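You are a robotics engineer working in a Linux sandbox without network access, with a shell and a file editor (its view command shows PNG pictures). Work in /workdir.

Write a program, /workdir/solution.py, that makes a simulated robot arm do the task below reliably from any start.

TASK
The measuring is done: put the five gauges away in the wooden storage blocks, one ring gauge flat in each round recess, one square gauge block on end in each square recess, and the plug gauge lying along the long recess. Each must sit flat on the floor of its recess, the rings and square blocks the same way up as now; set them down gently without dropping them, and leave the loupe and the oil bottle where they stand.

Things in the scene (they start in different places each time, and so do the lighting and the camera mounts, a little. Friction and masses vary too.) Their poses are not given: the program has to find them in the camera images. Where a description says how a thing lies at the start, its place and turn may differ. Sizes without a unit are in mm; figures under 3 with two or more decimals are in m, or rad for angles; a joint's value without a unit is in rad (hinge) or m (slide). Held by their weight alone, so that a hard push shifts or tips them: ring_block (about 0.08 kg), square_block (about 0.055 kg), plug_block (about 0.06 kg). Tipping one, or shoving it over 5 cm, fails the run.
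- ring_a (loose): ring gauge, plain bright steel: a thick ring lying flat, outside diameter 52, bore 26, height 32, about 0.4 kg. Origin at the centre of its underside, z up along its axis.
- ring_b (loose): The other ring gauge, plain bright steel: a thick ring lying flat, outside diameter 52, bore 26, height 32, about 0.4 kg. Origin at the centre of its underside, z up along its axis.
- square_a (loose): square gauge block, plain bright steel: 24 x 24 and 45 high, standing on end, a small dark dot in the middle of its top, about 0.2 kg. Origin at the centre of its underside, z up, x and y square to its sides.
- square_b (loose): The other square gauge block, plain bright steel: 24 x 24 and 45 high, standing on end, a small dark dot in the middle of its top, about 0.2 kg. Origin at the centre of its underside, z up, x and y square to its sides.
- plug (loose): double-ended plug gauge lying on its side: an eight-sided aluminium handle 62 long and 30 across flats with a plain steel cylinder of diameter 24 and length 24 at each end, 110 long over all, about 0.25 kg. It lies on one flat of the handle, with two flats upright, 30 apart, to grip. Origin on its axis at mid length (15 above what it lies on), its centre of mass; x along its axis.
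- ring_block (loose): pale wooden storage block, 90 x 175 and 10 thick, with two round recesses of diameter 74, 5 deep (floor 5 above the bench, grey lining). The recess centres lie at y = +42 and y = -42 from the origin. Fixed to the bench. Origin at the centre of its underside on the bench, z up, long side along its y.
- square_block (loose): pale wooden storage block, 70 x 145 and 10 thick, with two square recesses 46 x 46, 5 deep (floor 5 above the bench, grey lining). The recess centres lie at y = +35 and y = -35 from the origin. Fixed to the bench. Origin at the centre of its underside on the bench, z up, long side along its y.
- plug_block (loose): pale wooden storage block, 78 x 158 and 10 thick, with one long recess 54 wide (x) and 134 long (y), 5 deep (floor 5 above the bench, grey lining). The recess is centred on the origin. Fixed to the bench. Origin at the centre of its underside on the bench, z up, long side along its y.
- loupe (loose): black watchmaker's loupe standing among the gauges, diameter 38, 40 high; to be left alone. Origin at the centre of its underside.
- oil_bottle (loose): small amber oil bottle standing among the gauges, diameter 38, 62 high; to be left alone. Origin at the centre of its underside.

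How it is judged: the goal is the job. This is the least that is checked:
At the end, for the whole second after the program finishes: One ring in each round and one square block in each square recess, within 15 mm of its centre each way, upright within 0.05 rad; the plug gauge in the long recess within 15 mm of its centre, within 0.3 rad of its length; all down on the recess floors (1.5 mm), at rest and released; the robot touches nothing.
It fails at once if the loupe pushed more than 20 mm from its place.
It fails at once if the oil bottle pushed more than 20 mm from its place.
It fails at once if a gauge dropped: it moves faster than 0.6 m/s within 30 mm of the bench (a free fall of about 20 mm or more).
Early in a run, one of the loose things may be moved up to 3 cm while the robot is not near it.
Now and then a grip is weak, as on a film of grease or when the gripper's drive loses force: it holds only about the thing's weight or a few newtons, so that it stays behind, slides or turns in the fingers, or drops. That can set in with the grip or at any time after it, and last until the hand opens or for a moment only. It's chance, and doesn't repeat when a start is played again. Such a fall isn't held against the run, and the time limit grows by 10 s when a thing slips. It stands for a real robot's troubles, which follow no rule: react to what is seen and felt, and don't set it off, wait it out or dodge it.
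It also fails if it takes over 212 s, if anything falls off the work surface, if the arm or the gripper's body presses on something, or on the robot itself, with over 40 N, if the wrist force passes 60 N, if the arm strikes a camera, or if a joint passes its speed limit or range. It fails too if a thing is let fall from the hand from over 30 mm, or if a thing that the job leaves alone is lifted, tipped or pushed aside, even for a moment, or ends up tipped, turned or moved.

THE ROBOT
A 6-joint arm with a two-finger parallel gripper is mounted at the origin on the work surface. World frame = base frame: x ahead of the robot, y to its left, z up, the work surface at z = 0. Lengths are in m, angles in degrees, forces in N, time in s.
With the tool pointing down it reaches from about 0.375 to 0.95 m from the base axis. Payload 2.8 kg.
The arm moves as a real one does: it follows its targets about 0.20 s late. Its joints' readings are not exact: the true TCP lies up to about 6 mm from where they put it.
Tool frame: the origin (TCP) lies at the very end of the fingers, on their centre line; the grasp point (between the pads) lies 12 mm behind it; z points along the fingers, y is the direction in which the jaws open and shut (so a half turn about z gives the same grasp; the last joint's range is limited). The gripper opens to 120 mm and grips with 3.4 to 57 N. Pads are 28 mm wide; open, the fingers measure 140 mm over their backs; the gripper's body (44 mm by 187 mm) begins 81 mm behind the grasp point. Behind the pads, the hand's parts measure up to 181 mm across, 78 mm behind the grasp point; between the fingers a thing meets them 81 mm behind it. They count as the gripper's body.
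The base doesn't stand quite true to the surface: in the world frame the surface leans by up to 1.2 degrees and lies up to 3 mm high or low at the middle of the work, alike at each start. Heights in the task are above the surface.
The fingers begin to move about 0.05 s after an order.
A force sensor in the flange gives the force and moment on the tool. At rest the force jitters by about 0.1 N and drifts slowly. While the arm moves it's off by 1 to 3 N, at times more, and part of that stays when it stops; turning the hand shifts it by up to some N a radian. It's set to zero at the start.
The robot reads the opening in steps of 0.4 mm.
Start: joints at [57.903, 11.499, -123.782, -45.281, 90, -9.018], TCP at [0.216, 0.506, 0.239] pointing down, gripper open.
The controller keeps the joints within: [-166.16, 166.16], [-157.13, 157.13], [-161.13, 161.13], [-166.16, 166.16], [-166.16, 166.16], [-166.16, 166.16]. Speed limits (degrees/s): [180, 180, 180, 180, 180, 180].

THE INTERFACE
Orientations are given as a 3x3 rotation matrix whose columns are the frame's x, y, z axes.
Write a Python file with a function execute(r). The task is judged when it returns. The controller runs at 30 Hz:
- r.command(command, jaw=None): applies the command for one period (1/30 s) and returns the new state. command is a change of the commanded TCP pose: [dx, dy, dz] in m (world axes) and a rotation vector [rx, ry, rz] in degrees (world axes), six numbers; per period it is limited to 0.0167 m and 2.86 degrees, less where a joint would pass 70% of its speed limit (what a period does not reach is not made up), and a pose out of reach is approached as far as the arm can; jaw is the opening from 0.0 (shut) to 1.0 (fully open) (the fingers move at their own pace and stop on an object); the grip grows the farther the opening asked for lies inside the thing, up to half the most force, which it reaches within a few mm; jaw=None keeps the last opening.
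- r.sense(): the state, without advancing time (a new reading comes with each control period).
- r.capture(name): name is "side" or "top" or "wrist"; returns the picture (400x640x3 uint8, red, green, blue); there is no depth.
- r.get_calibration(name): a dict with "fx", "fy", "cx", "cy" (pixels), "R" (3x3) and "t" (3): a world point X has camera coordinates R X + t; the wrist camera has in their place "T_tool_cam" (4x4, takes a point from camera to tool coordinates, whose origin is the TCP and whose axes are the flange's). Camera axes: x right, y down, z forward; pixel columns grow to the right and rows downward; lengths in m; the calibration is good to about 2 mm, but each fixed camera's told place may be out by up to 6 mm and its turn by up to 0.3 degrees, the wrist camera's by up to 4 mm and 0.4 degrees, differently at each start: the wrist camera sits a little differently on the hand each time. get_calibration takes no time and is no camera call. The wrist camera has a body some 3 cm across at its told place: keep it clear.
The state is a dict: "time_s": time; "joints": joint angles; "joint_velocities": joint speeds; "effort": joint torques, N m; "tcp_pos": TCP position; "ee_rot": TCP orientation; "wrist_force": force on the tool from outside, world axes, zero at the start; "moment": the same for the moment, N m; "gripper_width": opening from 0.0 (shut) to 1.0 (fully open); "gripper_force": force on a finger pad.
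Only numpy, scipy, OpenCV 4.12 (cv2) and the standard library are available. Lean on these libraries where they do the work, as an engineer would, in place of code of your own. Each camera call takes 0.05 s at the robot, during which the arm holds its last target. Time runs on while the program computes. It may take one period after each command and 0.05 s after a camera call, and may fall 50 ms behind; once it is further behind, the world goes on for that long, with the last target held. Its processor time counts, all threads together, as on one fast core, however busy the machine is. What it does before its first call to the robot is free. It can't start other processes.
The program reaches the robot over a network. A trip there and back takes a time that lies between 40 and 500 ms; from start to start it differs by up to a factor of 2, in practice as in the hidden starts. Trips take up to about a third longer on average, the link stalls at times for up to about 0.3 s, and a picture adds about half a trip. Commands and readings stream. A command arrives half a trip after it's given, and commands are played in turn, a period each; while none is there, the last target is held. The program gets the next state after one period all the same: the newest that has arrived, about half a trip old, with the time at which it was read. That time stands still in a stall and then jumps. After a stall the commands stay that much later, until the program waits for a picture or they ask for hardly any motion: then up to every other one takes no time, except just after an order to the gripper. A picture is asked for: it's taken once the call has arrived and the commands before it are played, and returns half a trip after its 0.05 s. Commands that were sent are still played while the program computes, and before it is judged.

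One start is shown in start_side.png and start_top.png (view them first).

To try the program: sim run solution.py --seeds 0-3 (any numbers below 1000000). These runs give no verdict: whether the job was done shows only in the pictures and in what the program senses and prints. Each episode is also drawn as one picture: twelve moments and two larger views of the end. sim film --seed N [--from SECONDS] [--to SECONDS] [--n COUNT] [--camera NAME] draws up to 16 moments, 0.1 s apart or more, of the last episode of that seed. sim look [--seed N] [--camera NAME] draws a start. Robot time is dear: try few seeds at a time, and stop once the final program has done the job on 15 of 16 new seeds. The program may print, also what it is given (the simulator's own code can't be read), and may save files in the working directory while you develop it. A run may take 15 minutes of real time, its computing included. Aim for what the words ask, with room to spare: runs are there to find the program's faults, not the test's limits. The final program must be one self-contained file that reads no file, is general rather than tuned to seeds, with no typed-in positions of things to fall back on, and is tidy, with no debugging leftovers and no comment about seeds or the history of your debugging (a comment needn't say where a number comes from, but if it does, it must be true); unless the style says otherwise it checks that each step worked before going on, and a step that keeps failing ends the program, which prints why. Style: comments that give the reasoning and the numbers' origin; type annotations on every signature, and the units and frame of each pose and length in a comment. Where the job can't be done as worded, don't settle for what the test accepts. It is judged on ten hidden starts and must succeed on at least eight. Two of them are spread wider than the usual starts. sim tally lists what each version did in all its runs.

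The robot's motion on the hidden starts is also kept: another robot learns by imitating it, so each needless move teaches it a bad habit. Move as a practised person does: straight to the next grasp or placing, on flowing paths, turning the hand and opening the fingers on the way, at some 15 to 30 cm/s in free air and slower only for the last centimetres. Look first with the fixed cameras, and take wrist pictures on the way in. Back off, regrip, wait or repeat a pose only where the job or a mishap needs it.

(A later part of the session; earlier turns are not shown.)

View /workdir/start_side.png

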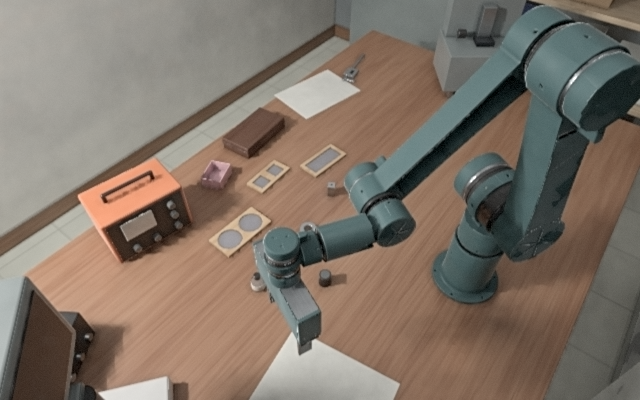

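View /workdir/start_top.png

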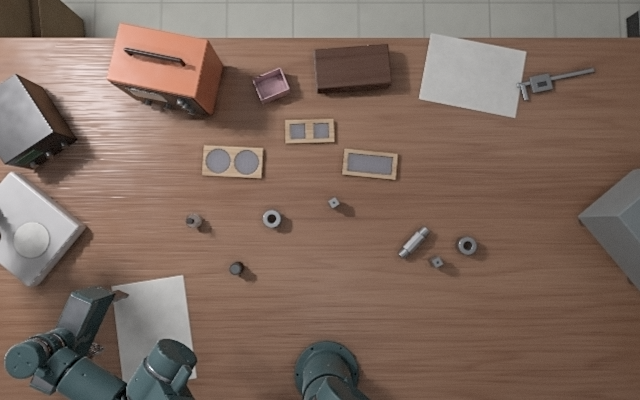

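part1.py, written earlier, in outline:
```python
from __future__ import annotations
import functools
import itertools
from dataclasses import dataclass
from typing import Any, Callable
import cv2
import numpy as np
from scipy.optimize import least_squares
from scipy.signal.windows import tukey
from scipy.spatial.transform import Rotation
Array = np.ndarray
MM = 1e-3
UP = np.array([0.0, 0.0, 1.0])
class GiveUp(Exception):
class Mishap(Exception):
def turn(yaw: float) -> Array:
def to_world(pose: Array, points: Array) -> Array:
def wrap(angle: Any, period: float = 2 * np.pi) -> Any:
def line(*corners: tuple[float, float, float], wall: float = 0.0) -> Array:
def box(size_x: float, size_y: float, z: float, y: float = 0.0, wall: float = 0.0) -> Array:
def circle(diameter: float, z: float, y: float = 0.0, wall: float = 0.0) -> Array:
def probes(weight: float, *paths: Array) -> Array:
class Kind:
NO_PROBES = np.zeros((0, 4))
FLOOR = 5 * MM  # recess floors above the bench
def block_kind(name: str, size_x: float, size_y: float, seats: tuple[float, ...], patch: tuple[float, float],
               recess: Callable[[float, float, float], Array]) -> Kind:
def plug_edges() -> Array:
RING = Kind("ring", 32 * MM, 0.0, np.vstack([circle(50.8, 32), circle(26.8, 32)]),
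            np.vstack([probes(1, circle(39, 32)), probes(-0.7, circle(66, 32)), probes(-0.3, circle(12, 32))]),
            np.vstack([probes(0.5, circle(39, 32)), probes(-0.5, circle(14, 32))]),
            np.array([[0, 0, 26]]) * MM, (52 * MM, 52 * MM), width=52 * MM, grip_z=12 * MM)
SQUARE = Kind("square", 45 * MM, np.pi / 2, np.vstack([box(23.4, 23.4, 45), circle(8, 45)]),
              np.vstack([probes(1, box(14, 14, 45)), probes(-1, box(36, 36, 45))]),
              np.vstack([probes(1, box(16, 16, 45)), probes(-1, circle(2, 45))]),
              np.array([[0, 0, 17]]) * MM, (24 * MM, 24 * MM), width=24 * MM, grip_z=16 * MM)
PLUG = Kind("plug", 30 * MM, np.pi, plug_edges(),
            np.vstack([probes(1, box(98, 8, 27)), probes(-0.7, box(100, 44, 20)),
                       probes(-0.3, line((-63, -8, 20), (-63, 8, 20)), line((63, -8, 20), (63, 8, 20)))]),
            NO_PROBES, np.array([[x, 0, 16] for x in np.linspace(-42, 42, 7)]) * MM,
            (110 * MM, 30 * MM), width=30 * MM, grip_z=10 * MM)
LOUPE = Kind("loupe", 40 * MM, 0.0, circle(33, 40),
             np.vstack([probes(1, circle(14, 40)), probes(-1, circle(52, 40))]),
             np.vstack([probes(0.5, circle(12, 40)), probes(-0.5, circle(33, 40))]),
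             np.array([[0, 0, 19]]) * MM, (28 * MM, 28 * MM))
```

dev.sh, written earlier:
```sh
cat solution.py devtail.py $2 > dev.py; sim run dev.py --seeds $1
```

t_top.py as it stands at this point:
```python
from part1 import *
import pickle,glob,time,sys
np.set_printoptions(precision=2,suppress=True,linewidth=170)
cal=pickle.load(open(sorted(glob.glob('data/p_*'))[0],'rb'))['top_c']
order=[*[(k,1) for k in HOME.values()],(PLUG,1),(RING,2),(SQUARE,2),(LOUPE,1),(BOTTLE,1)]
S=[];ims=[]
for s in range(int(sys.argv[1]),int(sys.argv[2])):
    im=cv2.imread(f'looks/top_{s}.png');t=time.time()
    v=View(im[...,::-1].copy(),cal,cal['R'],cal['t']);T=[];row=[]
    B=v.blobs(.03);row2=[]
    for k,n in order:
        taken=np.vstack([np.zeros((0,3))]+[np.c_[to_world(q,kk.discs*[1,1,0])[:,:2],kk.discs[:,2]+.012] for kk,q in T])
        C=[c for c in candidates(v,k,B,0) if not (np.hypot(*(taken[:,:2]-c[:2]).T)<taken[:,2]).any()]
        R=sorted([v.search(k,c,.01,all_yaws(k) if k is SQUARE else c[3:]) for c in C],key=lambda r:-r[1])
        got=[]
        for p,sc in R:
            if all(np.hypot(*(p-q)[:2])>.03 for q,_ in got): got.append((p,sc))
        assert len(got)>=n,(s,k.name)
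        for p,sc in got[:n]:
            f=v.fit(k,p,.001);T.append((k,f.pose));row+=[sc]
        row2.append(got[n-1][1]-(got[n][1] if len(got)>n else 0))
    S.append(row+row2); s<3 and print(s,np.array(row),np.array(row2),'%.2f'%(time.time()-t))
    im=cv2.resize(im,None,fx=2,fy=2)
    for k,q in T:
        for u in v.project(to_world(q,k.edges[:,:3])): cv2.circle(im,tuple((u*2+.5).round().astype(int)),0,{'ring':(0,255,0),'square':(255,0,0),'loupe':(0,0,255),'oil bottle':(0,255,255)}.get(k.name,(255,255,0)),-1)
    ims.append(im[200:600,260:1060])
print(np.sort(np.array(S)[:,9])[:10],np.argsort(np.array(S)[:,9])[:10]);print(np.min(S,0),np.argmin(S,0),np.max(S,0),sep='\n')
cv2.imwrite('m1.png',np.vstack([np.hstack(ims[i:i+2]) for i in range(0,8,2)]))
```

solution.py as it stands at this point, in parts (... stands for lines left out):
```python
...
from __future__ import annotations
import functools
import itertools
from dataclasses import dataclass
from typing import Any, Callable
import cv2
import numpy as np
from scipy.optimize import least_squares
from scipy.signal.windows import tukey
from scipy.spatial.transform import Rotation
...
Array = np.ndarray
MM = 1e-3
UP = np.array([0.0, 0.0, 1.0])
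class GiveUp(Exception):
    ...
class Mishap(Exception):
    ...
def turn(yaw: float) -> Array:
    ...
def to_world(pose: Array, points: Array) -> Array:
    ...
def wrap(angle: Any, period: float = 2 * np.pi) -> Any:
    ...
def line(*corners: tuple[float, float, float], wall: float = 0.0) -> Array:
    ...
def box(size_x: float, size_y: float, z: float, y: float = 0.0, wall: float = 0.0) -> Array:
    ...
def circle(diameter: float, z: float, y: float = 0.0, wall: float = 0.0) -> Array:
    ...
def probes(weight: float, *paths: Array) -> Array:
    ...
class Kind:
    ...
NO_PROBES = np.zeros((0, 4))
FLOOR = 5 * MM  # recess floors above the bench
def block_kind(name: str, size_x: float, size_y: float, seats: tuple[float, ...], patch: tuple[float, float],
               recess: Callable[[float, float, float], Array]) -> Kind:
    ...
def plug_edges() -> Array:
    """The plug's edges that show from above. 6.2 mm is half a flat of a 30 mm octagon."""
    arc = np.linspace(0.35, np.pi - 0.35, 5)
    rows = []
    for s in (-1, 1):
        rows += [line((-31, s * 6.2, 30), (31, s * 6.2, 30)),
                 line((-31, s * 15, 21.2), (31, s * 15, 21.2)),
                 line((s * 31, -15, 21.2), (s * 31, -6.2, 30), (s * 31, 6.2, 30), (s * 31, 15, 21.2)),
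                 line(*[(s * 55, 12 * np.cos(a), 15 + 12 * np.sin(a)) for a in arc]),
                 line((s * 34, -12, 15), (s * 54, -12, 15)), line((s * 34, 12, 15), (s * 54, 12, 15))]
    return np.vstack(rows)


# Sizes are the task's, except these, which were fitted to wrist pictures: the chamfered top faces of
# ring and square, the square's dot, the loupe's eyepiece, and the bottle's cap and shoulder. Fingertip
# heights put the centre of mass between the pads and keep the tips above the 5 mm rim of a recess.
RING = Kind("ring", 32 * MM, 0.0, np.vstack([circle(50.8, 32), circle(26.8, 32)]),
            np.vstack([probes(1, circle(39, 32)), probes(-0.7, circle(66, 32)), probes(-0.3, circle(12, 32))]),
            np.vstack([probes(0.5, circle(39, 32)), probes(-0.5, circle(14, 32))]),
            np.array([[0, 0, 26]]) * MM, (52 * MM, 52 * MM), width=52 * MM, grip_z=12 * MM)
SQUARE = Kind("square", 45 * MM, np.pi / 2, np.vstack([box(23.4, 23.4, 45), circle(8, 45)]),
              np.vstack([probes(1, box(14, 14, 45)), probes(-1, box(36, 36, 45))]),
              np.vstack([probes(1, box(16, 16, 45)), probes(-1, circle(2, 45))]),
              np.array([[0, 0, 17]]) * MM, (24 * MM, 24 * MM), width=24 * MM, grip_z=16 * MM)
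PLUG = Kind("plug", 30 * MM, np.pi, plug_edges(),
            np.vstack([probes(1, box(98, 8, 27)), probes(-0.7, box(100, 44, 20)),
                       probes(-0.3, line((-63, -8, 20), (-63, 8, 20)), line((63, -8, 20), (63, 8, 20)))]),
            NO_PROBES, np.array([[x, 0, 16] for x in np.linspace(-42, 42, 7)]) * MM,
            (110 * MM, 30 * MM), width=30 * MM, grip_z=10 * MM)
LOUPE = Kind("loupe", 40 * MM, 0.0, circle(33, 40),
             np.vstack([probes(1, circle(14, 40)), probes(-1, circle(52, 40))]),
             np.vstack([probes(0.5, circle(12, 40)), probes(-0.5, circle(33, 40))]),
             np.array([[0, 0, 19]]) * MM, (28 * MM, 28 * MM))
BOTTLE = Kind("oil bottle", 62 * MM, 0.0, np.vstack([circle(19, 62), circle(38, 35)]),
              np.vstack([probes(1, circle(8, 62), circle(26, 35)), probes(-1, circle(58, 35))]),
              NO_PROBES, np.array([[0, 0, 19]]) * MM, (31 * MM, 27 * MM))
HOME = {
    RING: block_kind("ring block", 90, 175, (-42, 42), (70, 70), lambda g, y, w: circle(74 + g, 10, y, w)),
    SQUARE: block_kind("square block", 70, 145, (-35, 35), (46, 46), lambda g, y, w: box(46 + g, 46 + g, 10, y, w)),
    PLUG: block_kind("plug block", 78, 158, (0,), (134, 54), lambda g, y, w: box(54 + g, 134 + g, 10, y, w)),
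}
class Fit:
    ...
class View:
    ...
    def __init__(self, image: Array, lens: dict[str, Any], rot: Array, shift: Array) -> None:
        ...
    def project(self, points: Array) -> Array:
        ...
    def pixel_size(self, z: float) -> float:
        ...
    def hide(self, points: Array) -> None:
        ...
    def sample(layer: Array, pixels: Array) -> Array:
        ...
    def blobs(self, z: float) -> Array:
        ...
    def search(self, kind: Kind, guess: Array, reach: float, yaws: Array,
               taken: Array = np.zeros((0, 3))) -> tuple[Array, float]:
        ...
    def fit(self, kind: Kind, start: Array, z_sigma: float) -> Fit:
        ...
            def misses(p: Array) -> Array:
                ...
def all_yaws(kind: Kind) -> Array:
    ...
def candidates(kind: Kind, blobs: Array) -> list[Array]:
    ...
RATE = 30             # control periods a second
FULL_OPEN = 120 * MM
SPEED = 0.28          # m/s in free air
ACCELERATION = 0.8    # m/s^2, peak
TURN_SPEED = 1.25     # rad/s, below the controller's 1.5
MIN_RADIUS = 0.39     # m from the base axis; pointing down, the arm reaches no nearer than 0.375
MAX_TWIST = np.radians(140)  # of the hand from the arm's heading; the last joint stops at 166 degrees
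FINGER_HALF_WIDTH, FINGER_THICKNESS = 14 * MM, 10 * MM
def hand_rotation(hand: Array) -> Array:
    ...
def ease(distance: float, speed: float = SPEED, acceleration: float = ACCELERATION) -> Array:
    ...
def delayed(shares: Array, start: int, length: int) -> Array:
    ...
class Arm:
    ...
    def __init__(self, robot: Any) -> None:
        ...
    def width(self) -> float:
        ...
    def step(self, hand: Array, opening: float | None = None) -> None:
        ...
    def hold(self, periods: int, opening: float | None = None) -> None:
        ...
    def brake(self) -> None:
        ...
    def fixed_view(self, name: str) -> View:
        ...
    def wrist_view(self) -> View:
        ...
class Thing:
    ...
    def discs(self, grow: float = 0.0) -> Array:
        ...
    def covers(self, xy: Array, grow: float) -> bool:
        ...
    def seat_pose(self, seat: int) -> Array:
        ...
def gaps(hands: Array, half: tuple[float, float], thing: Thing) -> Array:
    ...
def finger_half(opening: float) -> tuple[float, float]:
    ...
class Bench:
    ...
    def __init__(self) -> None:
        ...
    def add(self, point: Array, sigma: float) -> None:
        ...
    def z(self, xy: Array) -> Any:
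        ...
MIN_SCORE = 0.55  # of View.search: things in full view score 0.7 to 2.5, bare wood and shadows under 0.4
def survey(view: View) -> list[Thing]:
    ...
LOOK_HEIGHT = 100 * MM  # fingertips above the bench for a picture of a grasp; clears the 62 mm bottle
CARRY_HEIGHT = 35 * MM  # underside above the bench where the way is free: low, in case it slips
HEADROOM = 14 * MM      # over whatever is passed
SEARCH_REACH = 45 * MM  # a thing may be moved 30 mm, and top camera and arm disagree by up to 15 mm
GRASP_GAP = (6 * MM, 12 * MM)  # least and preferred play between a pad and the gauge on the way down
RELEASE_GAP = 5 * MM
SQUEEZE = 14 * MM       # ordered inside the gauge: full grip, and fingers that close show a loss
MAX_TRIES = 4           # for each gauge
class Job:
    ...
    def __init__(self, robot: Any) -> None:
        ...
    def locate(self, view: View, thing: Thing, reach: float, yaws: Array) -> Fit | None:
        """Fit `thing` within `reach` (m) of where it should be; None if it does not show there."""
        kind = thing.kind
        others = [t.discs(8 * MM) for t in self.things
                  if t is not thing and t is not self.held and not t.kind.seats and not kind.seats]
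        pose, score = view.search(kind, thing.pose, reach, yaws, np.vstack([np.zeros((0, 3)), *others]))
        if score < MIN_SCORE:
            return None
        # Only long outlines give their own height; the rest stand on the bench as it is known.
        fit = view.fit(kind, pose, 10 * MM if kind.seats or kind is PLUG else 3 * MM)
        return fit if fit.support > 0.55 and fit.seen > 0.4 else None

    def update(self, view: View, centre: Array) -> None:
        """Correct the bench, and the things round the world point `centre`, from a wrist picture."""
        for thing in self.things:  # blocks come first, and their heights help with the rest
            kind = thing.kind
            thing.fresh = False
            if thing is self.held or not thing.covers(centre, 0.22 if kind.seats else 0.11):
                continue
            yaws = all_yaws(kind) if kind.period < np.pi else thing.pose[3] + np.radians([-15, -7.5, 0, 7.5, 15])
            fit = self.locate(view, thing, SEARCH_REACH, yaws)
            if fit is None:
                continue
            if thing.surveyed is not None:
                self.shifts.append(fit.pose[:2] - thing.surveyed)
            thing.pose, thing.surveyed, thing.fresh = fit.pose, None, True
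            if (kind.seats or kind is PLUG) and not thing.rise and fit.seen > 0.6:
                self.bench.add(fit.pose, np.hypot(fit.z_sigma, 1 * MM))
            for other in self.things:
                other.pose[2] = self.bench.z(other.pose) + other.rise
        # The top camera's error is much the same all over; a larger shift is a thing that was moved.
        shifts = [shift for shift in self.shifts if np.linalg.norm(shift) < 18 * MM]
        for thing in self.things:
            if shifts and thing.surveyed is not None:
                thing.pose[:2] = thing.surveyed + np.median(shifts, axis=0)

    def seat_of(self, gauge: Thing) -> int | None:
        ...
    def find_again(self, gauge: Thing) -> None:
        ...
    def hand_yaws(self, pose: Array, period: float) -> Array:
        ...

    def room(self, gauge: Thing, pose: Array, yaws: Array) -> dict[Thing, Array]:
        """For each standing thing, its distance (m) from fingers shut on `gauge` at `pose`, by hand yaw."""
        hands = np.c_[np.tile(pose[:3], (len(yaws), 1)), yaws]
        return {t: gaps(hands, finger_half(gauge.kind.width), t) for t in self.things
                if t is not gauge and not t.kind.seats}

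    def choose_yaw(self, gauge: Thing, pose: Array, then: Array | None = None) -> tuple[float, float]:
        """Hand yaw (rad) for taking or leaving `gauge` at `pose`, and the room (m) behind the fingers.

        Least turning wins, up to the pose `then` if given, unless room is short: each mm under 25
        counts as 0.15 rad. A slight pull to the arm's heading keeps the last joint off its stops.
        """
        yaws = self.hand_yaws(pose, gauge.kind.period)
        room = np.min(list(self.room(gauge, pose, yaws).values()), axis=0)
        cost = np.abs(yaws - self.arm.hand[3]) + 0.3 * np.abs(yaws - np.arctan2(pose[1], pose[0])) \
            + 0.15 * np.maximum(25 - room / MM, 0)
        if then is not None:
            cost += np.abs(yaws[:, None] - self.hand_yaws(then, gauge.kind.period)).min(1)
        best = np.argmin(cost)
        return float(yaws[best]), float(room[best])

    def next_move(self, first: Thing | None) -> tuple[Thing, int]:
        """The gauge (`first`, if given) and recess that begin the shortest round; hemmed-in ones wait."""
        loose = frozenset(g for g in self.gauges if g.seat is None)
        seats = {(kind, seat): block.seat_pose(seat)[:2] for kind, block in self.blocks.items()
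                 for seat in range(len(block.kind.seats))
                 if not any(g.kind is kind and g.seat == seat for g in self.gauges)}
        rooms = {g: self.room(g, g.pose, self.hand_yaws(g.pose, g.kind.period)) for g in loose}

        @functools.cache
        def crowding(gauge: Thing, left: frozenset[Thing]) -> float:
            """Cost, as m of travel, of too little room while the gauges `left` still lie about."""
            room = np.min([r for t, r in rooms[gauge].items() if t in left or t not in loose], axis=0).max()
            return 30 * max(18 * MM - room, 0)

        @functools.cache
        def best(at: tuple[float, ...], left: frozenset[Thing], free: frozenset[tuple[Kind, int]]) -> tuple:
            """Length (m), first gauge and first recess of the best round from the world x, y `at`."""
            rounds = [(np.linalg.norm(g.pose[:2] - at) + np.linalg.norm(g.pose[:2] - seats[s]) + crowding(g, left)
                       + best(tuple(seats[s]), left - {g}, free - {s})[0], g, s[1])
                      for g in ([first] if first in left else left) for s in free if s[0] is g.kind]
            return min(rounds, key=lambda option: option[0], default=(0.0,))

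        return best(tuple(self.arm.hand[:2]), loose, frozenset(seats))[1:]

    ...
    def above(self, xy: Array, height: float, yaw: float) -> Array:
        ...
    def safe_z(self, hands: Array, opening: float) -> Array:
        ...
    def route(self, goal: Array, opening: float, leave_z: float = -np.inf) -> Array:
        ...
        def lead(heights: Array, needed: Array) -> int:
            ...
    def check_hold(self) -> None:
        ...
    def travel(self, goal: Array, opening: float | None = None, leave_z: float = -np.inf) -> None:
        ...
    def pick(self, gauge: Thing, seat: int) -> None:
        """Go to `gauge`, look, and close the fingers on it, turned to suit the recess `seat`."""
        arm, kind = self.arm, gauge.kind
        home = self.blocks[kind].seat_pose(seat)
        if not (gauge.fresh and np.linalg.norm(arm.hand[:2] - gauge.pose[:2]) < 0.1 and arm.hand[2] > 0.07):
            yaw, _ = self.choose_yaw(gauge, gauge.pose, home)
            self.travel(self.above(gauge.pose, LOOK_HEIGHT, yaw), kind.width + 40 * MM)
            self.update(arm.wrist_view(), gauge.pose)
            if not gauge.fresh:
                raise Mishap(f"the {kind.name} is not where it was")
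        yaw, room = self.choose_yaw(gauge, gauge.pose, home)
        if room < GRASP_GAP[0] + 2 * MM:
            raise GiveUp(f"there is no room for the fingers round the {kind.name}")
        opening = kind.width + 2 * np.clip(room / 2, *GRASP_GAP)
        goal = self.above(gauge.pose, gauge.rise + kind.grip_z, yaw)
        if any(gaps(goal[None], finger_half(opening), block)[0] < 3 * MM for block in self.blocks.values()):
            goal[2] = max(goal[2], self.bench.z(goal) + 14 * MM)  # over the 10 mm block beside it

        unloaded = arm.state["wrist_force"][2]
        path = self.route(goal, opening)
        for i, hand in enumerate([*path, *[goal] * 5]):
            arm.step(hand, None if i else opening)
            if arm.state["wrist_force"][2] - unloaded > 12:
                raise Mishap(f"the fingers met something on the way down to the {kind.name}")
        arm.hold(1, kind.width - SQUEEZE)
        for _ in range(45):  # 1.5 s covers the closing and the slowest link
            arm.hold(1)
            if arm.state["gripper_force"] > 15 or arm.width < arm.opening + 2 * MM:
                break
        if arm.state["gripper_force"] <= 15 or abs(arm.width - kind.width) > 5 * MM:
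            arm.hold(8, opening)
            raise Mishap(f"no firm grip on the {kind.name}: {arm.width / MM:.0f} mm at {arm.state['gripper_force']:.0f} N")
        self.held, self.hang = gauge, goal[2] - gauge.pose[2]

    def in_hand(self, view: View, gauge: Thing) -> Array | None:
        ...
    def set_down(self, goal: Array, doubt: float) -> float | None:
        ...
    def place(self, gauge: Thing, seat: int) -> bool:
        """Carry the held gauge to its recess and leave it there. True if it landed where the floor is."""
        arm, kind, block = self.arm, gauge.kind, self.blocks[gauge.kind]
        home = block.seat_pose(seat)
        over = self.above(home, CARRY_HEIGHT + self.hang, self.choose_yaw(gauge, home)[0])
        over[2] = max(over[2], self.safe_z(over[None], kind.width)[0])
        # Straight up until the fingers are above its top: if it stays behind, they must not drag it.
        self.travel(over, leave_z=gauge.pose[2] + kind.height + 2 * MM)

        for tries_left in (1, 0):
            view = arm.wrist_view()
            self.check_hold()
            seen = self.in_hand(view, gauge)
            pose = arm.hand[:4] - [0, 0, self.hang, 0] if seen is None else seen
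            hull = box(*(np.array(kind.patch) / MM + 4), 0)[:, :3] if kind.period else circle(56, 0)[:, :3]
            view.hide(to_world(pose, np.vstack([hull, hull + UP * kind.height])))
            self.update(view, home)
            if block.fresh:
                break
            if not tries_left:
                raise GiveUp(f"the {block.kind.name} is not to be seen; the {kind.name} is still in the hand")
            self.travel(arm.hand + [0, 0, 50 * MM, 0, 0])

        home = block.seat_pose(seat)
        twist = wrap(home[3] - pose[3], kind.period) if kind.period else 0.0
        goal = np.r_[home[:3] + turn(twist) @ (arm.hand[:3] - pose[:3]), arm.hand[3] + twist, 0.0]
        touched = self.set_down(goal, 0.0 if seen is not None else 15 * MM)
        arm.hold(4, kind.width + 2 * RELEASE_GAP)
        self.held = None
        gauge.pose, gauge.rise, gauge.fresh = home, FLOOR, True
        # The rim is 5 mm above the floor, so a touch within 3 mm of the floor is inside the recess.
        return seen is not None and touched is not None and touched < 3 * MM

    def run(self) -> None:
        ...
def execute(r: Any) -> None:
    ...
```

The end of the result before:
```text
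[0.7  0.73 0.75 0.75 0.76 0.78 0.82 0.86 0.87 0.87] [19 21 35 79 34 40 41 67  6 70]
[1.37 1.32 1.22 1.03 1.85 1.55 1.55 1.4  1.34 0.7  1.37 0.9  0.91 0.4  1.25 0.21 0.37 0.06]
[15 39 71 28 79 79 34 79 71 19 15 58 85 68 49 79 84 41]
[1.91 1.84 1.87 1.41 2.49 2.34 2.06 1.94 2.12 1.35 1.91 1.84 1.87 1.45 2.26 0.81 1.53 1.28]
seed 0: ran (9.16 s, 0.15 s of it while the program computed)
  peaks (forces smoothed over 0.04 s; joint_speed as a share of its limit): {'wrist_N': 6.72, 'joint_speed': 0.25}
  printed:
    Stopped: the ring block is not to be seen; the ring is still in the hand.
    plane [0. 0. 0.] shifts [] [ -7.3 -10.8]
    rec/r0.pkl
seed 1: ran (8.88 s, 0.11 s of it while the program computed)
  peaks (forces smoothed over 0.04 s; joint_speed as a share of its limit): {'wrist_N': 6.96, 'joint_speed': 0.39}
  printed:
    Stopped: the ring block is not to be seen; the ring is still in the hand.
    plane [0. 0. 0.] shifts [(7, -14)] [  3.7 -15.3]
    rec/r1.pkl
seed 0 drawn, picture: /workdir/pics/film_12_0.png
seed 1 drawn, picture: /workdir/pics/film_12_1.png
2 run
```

```bash
cd /workdir; cat > show.py <<'E'
import pickle,sys,cv2,numpy as np
np.set_printoptions(precision=1,suppress=True,linewidth=200)
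log,pics=pickle.load(open(f'rec/r{sys.argv[1]}.pkl','rb'))
idx=[int(a) for a in sys.argv[2:]] or range(1,len(pics))
T=[]
for i in idx:
    p=pics[i];im=p['im'][...,::-1].copy()
    print(i,p['n'],'t%.1f'%p['after']['time_s'],p['after']['tcp_pos']*1e3,'v%.1f'%np.abs(p['after']['joint_velocities']).max())
    for n,pose,sc,sup,seen,sg,px in p['fits']:
        print('    %-12s'%n,pose*[1e3,1e3,1e3,57.3],'sc%.2f sup%.2f seen%.2f sig%.1f'%(sc,sup,seen,sg*1e3))
        for u in px: cv2.circle(im,tuple(u.round().astype(int)),0,(0,255,0),-1)
    cv2.putText(im,str(i),(5,25),0,.8,(255,255,255),2);T.append(im[:340] if p['n']=='wrist' else im[:340])
while len(T)%3:T.append(T[0]*0)
cv2.imwrite('m1.png',np.vstack([np.hstack(T[i:i+3]) for i in range(0,len(T),3)]))
E
python3 show.py 0
```

View /workdir/m1.png

```text
1 wrist t2.2 [327.3 359.4 105.1] v1.0
    ring         [318.6 346.    0.   -0.2] sc2.33 sup0.96 seen1.00 sig37.7
2 wrist t6.5 [615.6 338.5  46. ] v0.7
    ring         [617.  340.5  35.2  66.7] sc1.20 sup0.83 seen0.74 sig0.7
    ring block   [608.2 302.5  -1.  -12.1] sc0.67 sup0.98 seen0.31 sig0.6
    oil bottle   [528.5 374.1  16.6 -11.9] sc0.83 sup0.42 seen1.00 sig2.5
3 wrist t7.7 [615.8 338.8  94.8] v0.4
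    ring         [617.1 340.7  83.8  65.1] sc1.45 sup0.91 seen0.74 sig0.8
    ring block   [605.3 301.4  -0.1 -12.1] sc0.72 sup1.00 seen0.34 sig0.8
    oil bottle   [508.7 370.1  14.5  -4.4] sc0.91 sup0.47 seen1.00 sig4.9
```

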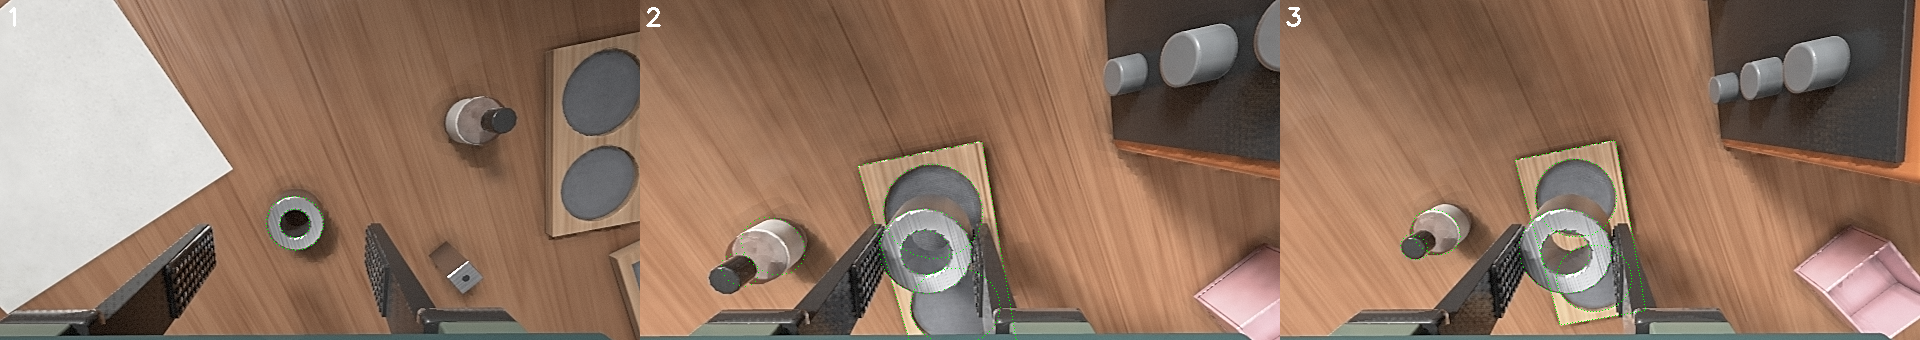

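```bash
cd /workdir; cat > t_b.py <<'E'
from solution import *
import pickle,dataclasses
def wv(p):
    s=p['after'];Tc=p['cal']['T_tool_cam'];R=s['ee_rot']@Tc[:3,:3];C=s['tcp_pos']+s['ee_rot']@Tc[:3,3]
    return View(p['im'],p['cal'],R.T,-R.T@C)
if __name__=='__main__':
  log,pics=pickle.load(open('rec/r0.pkl','rb'));T=[]
  for p in pics[1:]:
    v=wv(p);k=dataclasses.replace(BOTTLE,edges=np.vstack([circle(19,62)]*2))
    g=np.array([.496,.367,-.001,0]);g=v.fit(k,v.search(k,g,.006,[0])[0],1e-5).pose;print(g)
    im=cv2.resize(p['im'][...,::-1],None,fx=5,fy=5,interpolation=cv2.INTER_CUBIC)
    for e,c in((circle(19,62),(0,255,0)),(circle(38,42),(255,0,0)),(circle(38,35),(0,0,255)),(circle(38,0),(0,255,255))):
        for u in v.project(to_world(g,e[:,:3])): cv2.circle(im,tuple((u*5+2).round().astype(int)),1,c,-1)
    T.append(cv2.getRectSubPix(im,(600,600),tuple(v.project(g[None,:3]+[0,0,.03])[0]*5)))
  cv2.imwrite('m1.png',np.hstack(T))
E
python3 t_b.py
```

View /workdir/m1.png

```text
[ 0.49513247  0.36720289 -0.001      -0.28417736]
[ 0.49798007  0.36828703 -0.001      -0.2283164 ]
[ 0.49428556  0.36711728 -0.001       0.2983725 ]
```

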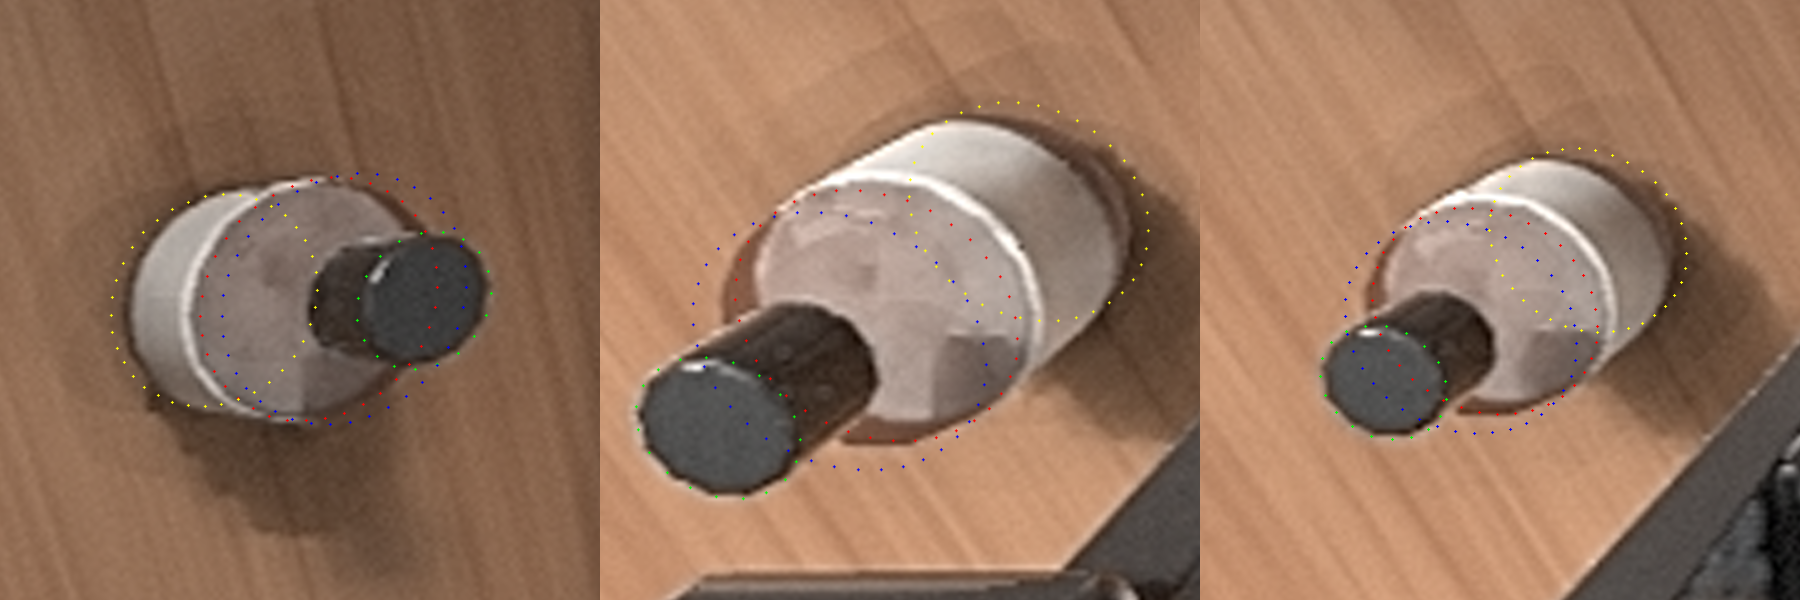

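```bash
cd /workdir; python3 - <<'E'
s=open('solution.py').read()
def R(a,b):
    global s
    assert s.count(a)==1,(s.count(a),a); s=s.replace(a,b)
R("circle(19, 62), circle(38, 35)","circle(18, 62), circle(38, 31)");R("circle(26, 35)","circle(26, 31)");R("circle(58, 35)","circle(58, 31)");R("cap and shoulder","cap and label")
R("fit = view.fit(kind, pose, 10 * MM if kind.seats or kind is PLUG else 3 * MM)\n        return fit if fit.support > 0.55 and fit.seen > 0.4 else None",
  "fit = view.fit(kind, pose, 10 * MM if kind.seats or kind is PLUG else 1 * MM)\n        return fit if fit.support > 0.5 and fit.seen > (0.25 if kind.seats else 0.4) else None")
R("fit.seen > 0.6:","fit.seen > 0.4:")
a=s.index("    def choose_yaw");b=s.index("    def next_move")
s=s[:a]+'''    def yaw_costs(self, gauge: Thing, pose: Array) -> tuple[Array, Array, Array]:
        """Hand yaws for `gauge` at `pose`, the room (m) behind the fingers, and a cost in rad of turning.

        Each mm of room under 22 counts as 0.15 rad. A slight pull to the arm's heading keeps the
        last joint off its stops.
        """
        yaws = self.hand_yaws(pose, gauge.kind.period)
        room = np.min(list(self.room(gauge, pose, yaws).values()), axis=0)
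        return yaws, room, 0.3 * np.abs(yaws - np.arctan2(pose[1], pose[0])) + 0.15 * np.maximum(22 - room / MM, 0)

    def placing_costs(self, gauge: Thing, home: Array) -> tuple[Array, Array]:
        """Hand yaws and costs for the recess pose `home`. Turned along a block, the hand hides most of it."""
        yaws, _, costs = self.yaw_costs(gauge, home)
        return yaws, costs + 2.5 * np.cos(yaws - home[3]) ** 2

    def grasp_yaw(self, gauge: Thing, home: Array) -> tuple[float, float]:
        """The hand yaw (rad) that takes `gauge` on to the pose `home` with least turning, and its room (m)."""
        yaws, room, costs = self.yaw_costs(gauge, gauge.pose)
        later, later_costs = self.placing_costs(gauge, home)
        best = np.argmin(costs + np.abs(yaws - self.arm.hand[3]) + (np.abs(yaws[:, None] - later) + later_costs).min(1))
        return float(yaws[best]), float(room[best])

'''+s[b:]
s=s.replace("self.choose_yaw(gauge, gauge.pose, home)","self.grasp_yaw(gauge, home)")
R("        over = self.above(home, CARRY_HEIGHT + self.hang, self.choose_yaw(gauge, home)[0])","        yaws, costs = self.placing_costs(gauge, home)\n        over = self.above(home, CARRY_HEIGHT + self.hang, yaws[np.argmin(costs + np.abs(yaws - arm.hand[3]))])")
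open('solution.py','w').write(s)
E
sed -i 's/from part1 import/from solution import/; s/candidates(v,k,B,0)/candidates(k,B)/' t_top.py; python3 t_top.py 0 100 | tail -4; sh dev.sh 0-1
```

```text
[0.69 0.72 0.75 0.77 0.79 0.8  0.84 0.86 0.87 0.87] [19 21 35 34 40 79 41 13  6 67]
[1.37 1.32 1.22 1.03 1.85 1.55 1.55 1.4  1.34 0.69 1.37 0.9  0.91 0.4  1.25 0.21 0.37 0.08]
[15 39 71 28 79 79 34 79 71 19 15 58 85 68 49 79 84 41]
[1.91 1.84 1.87 1.41 2.49 2.34 2.06 1.94 2.12 1.39 1.91 1.84 1.87 1.45 2.26 0.81 1.53 1.28]
seed 0: ran (51.37 s, 0.21 s of it while the program computed)
  peaks (forces smoothed over 0.04 s; joint_speed as a share of its limit): {'wrist_N': 10.8, 'joint_speed': 0.39}
  printed:
    ring   [317.5 345.5   0.   -4.9] w50.8 | inhand [-2.  -0.2 -5.3 -2.2] sc0.95 sup0.48 NONE | touch -3.4 F7 t9.9
    10.0 s: the ring did not land as expected
    square [436.7 242.5  -0.4  21.9] w23.9 | inhand [ 3.6 -0.5  0.2  1.5] sc1.52 sup0.87 | touch -1.5 F8 t19.2
    square [524.7 -31.7  -2.   53.7] w23.9 | inhand [-1.  -1.5 -1.4  0.4] sc1.50 sup0.87 | touch -2.2 F8 t27.5
    plug   [ 338.6 -248.    -1.7   65.9] w29.9 | inhand [14.1 -1.7 -2.6  1.5] sc0.80 sup0.60 | touch -4.6 F6 t38.2
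    ring   [ 378.8 -411.6   -3.3    5.2] w50.8 | inhand [ 0.5 -1.3 -0.3 -1.8] sc1.15 sup0.93 | touch -1.7 F8 t48.6
    All five gauges are put away.
    plane [-1.5 -8.8  6.3] shifts [] [-8.3 -4.8]
    rec/r2.pkl
seed 1: ran (41.99 s, 0.69 s of it while the program computed)
  peaks (forces smoothed over 0.04 s; joint_speed as a share of its limit): {'wrist_N': 9.2, 'joint_speed': 0.44}
  printed:
    4.6 s: the ring slipped out of the fingers
    ring   [343.6 347.1  -1.5   7.8] w52.0 | inhand [ 4.9  2.9  0.8 -0.4] sc1.19 sup0.85 | touch -2.3 F9 t12.4
    square [478.8  38.6  -1.5  45.3] w23.9 | inhand [3.6 3.1 0.5 2.4] sc1.15 sup0.92 | touch 0.0 F9 t19.7
    ring   [397.8 275.1   0.8  -7.5] w50.5 | inhand [ 3.5  2.8 -1.8  0.5] sc1.12 sup0.79 | touch -1.8 F9 t27.7
    plug   [ 548.  -429.7   -5.9   57.7] w29.9 | inhand [11.8  2.3  1.7 -0.1] sc0.77 sup0.48 NONE | touch -1.3 F6 t37.1
    37.3 s: the plug did not land as expected
    Stopped: the plug is not to be seen standing near where it left the hand.
    plane [-2.6  1.1  6.2] shifts [] [ -0.2 -11.5]
    rec/r3.pkl
seed 0 drawn, picture: /workdir/pics/film_14_0.png
seed 1 drawn, picture: /workdir/pics/film_14_1.png
2 run
```

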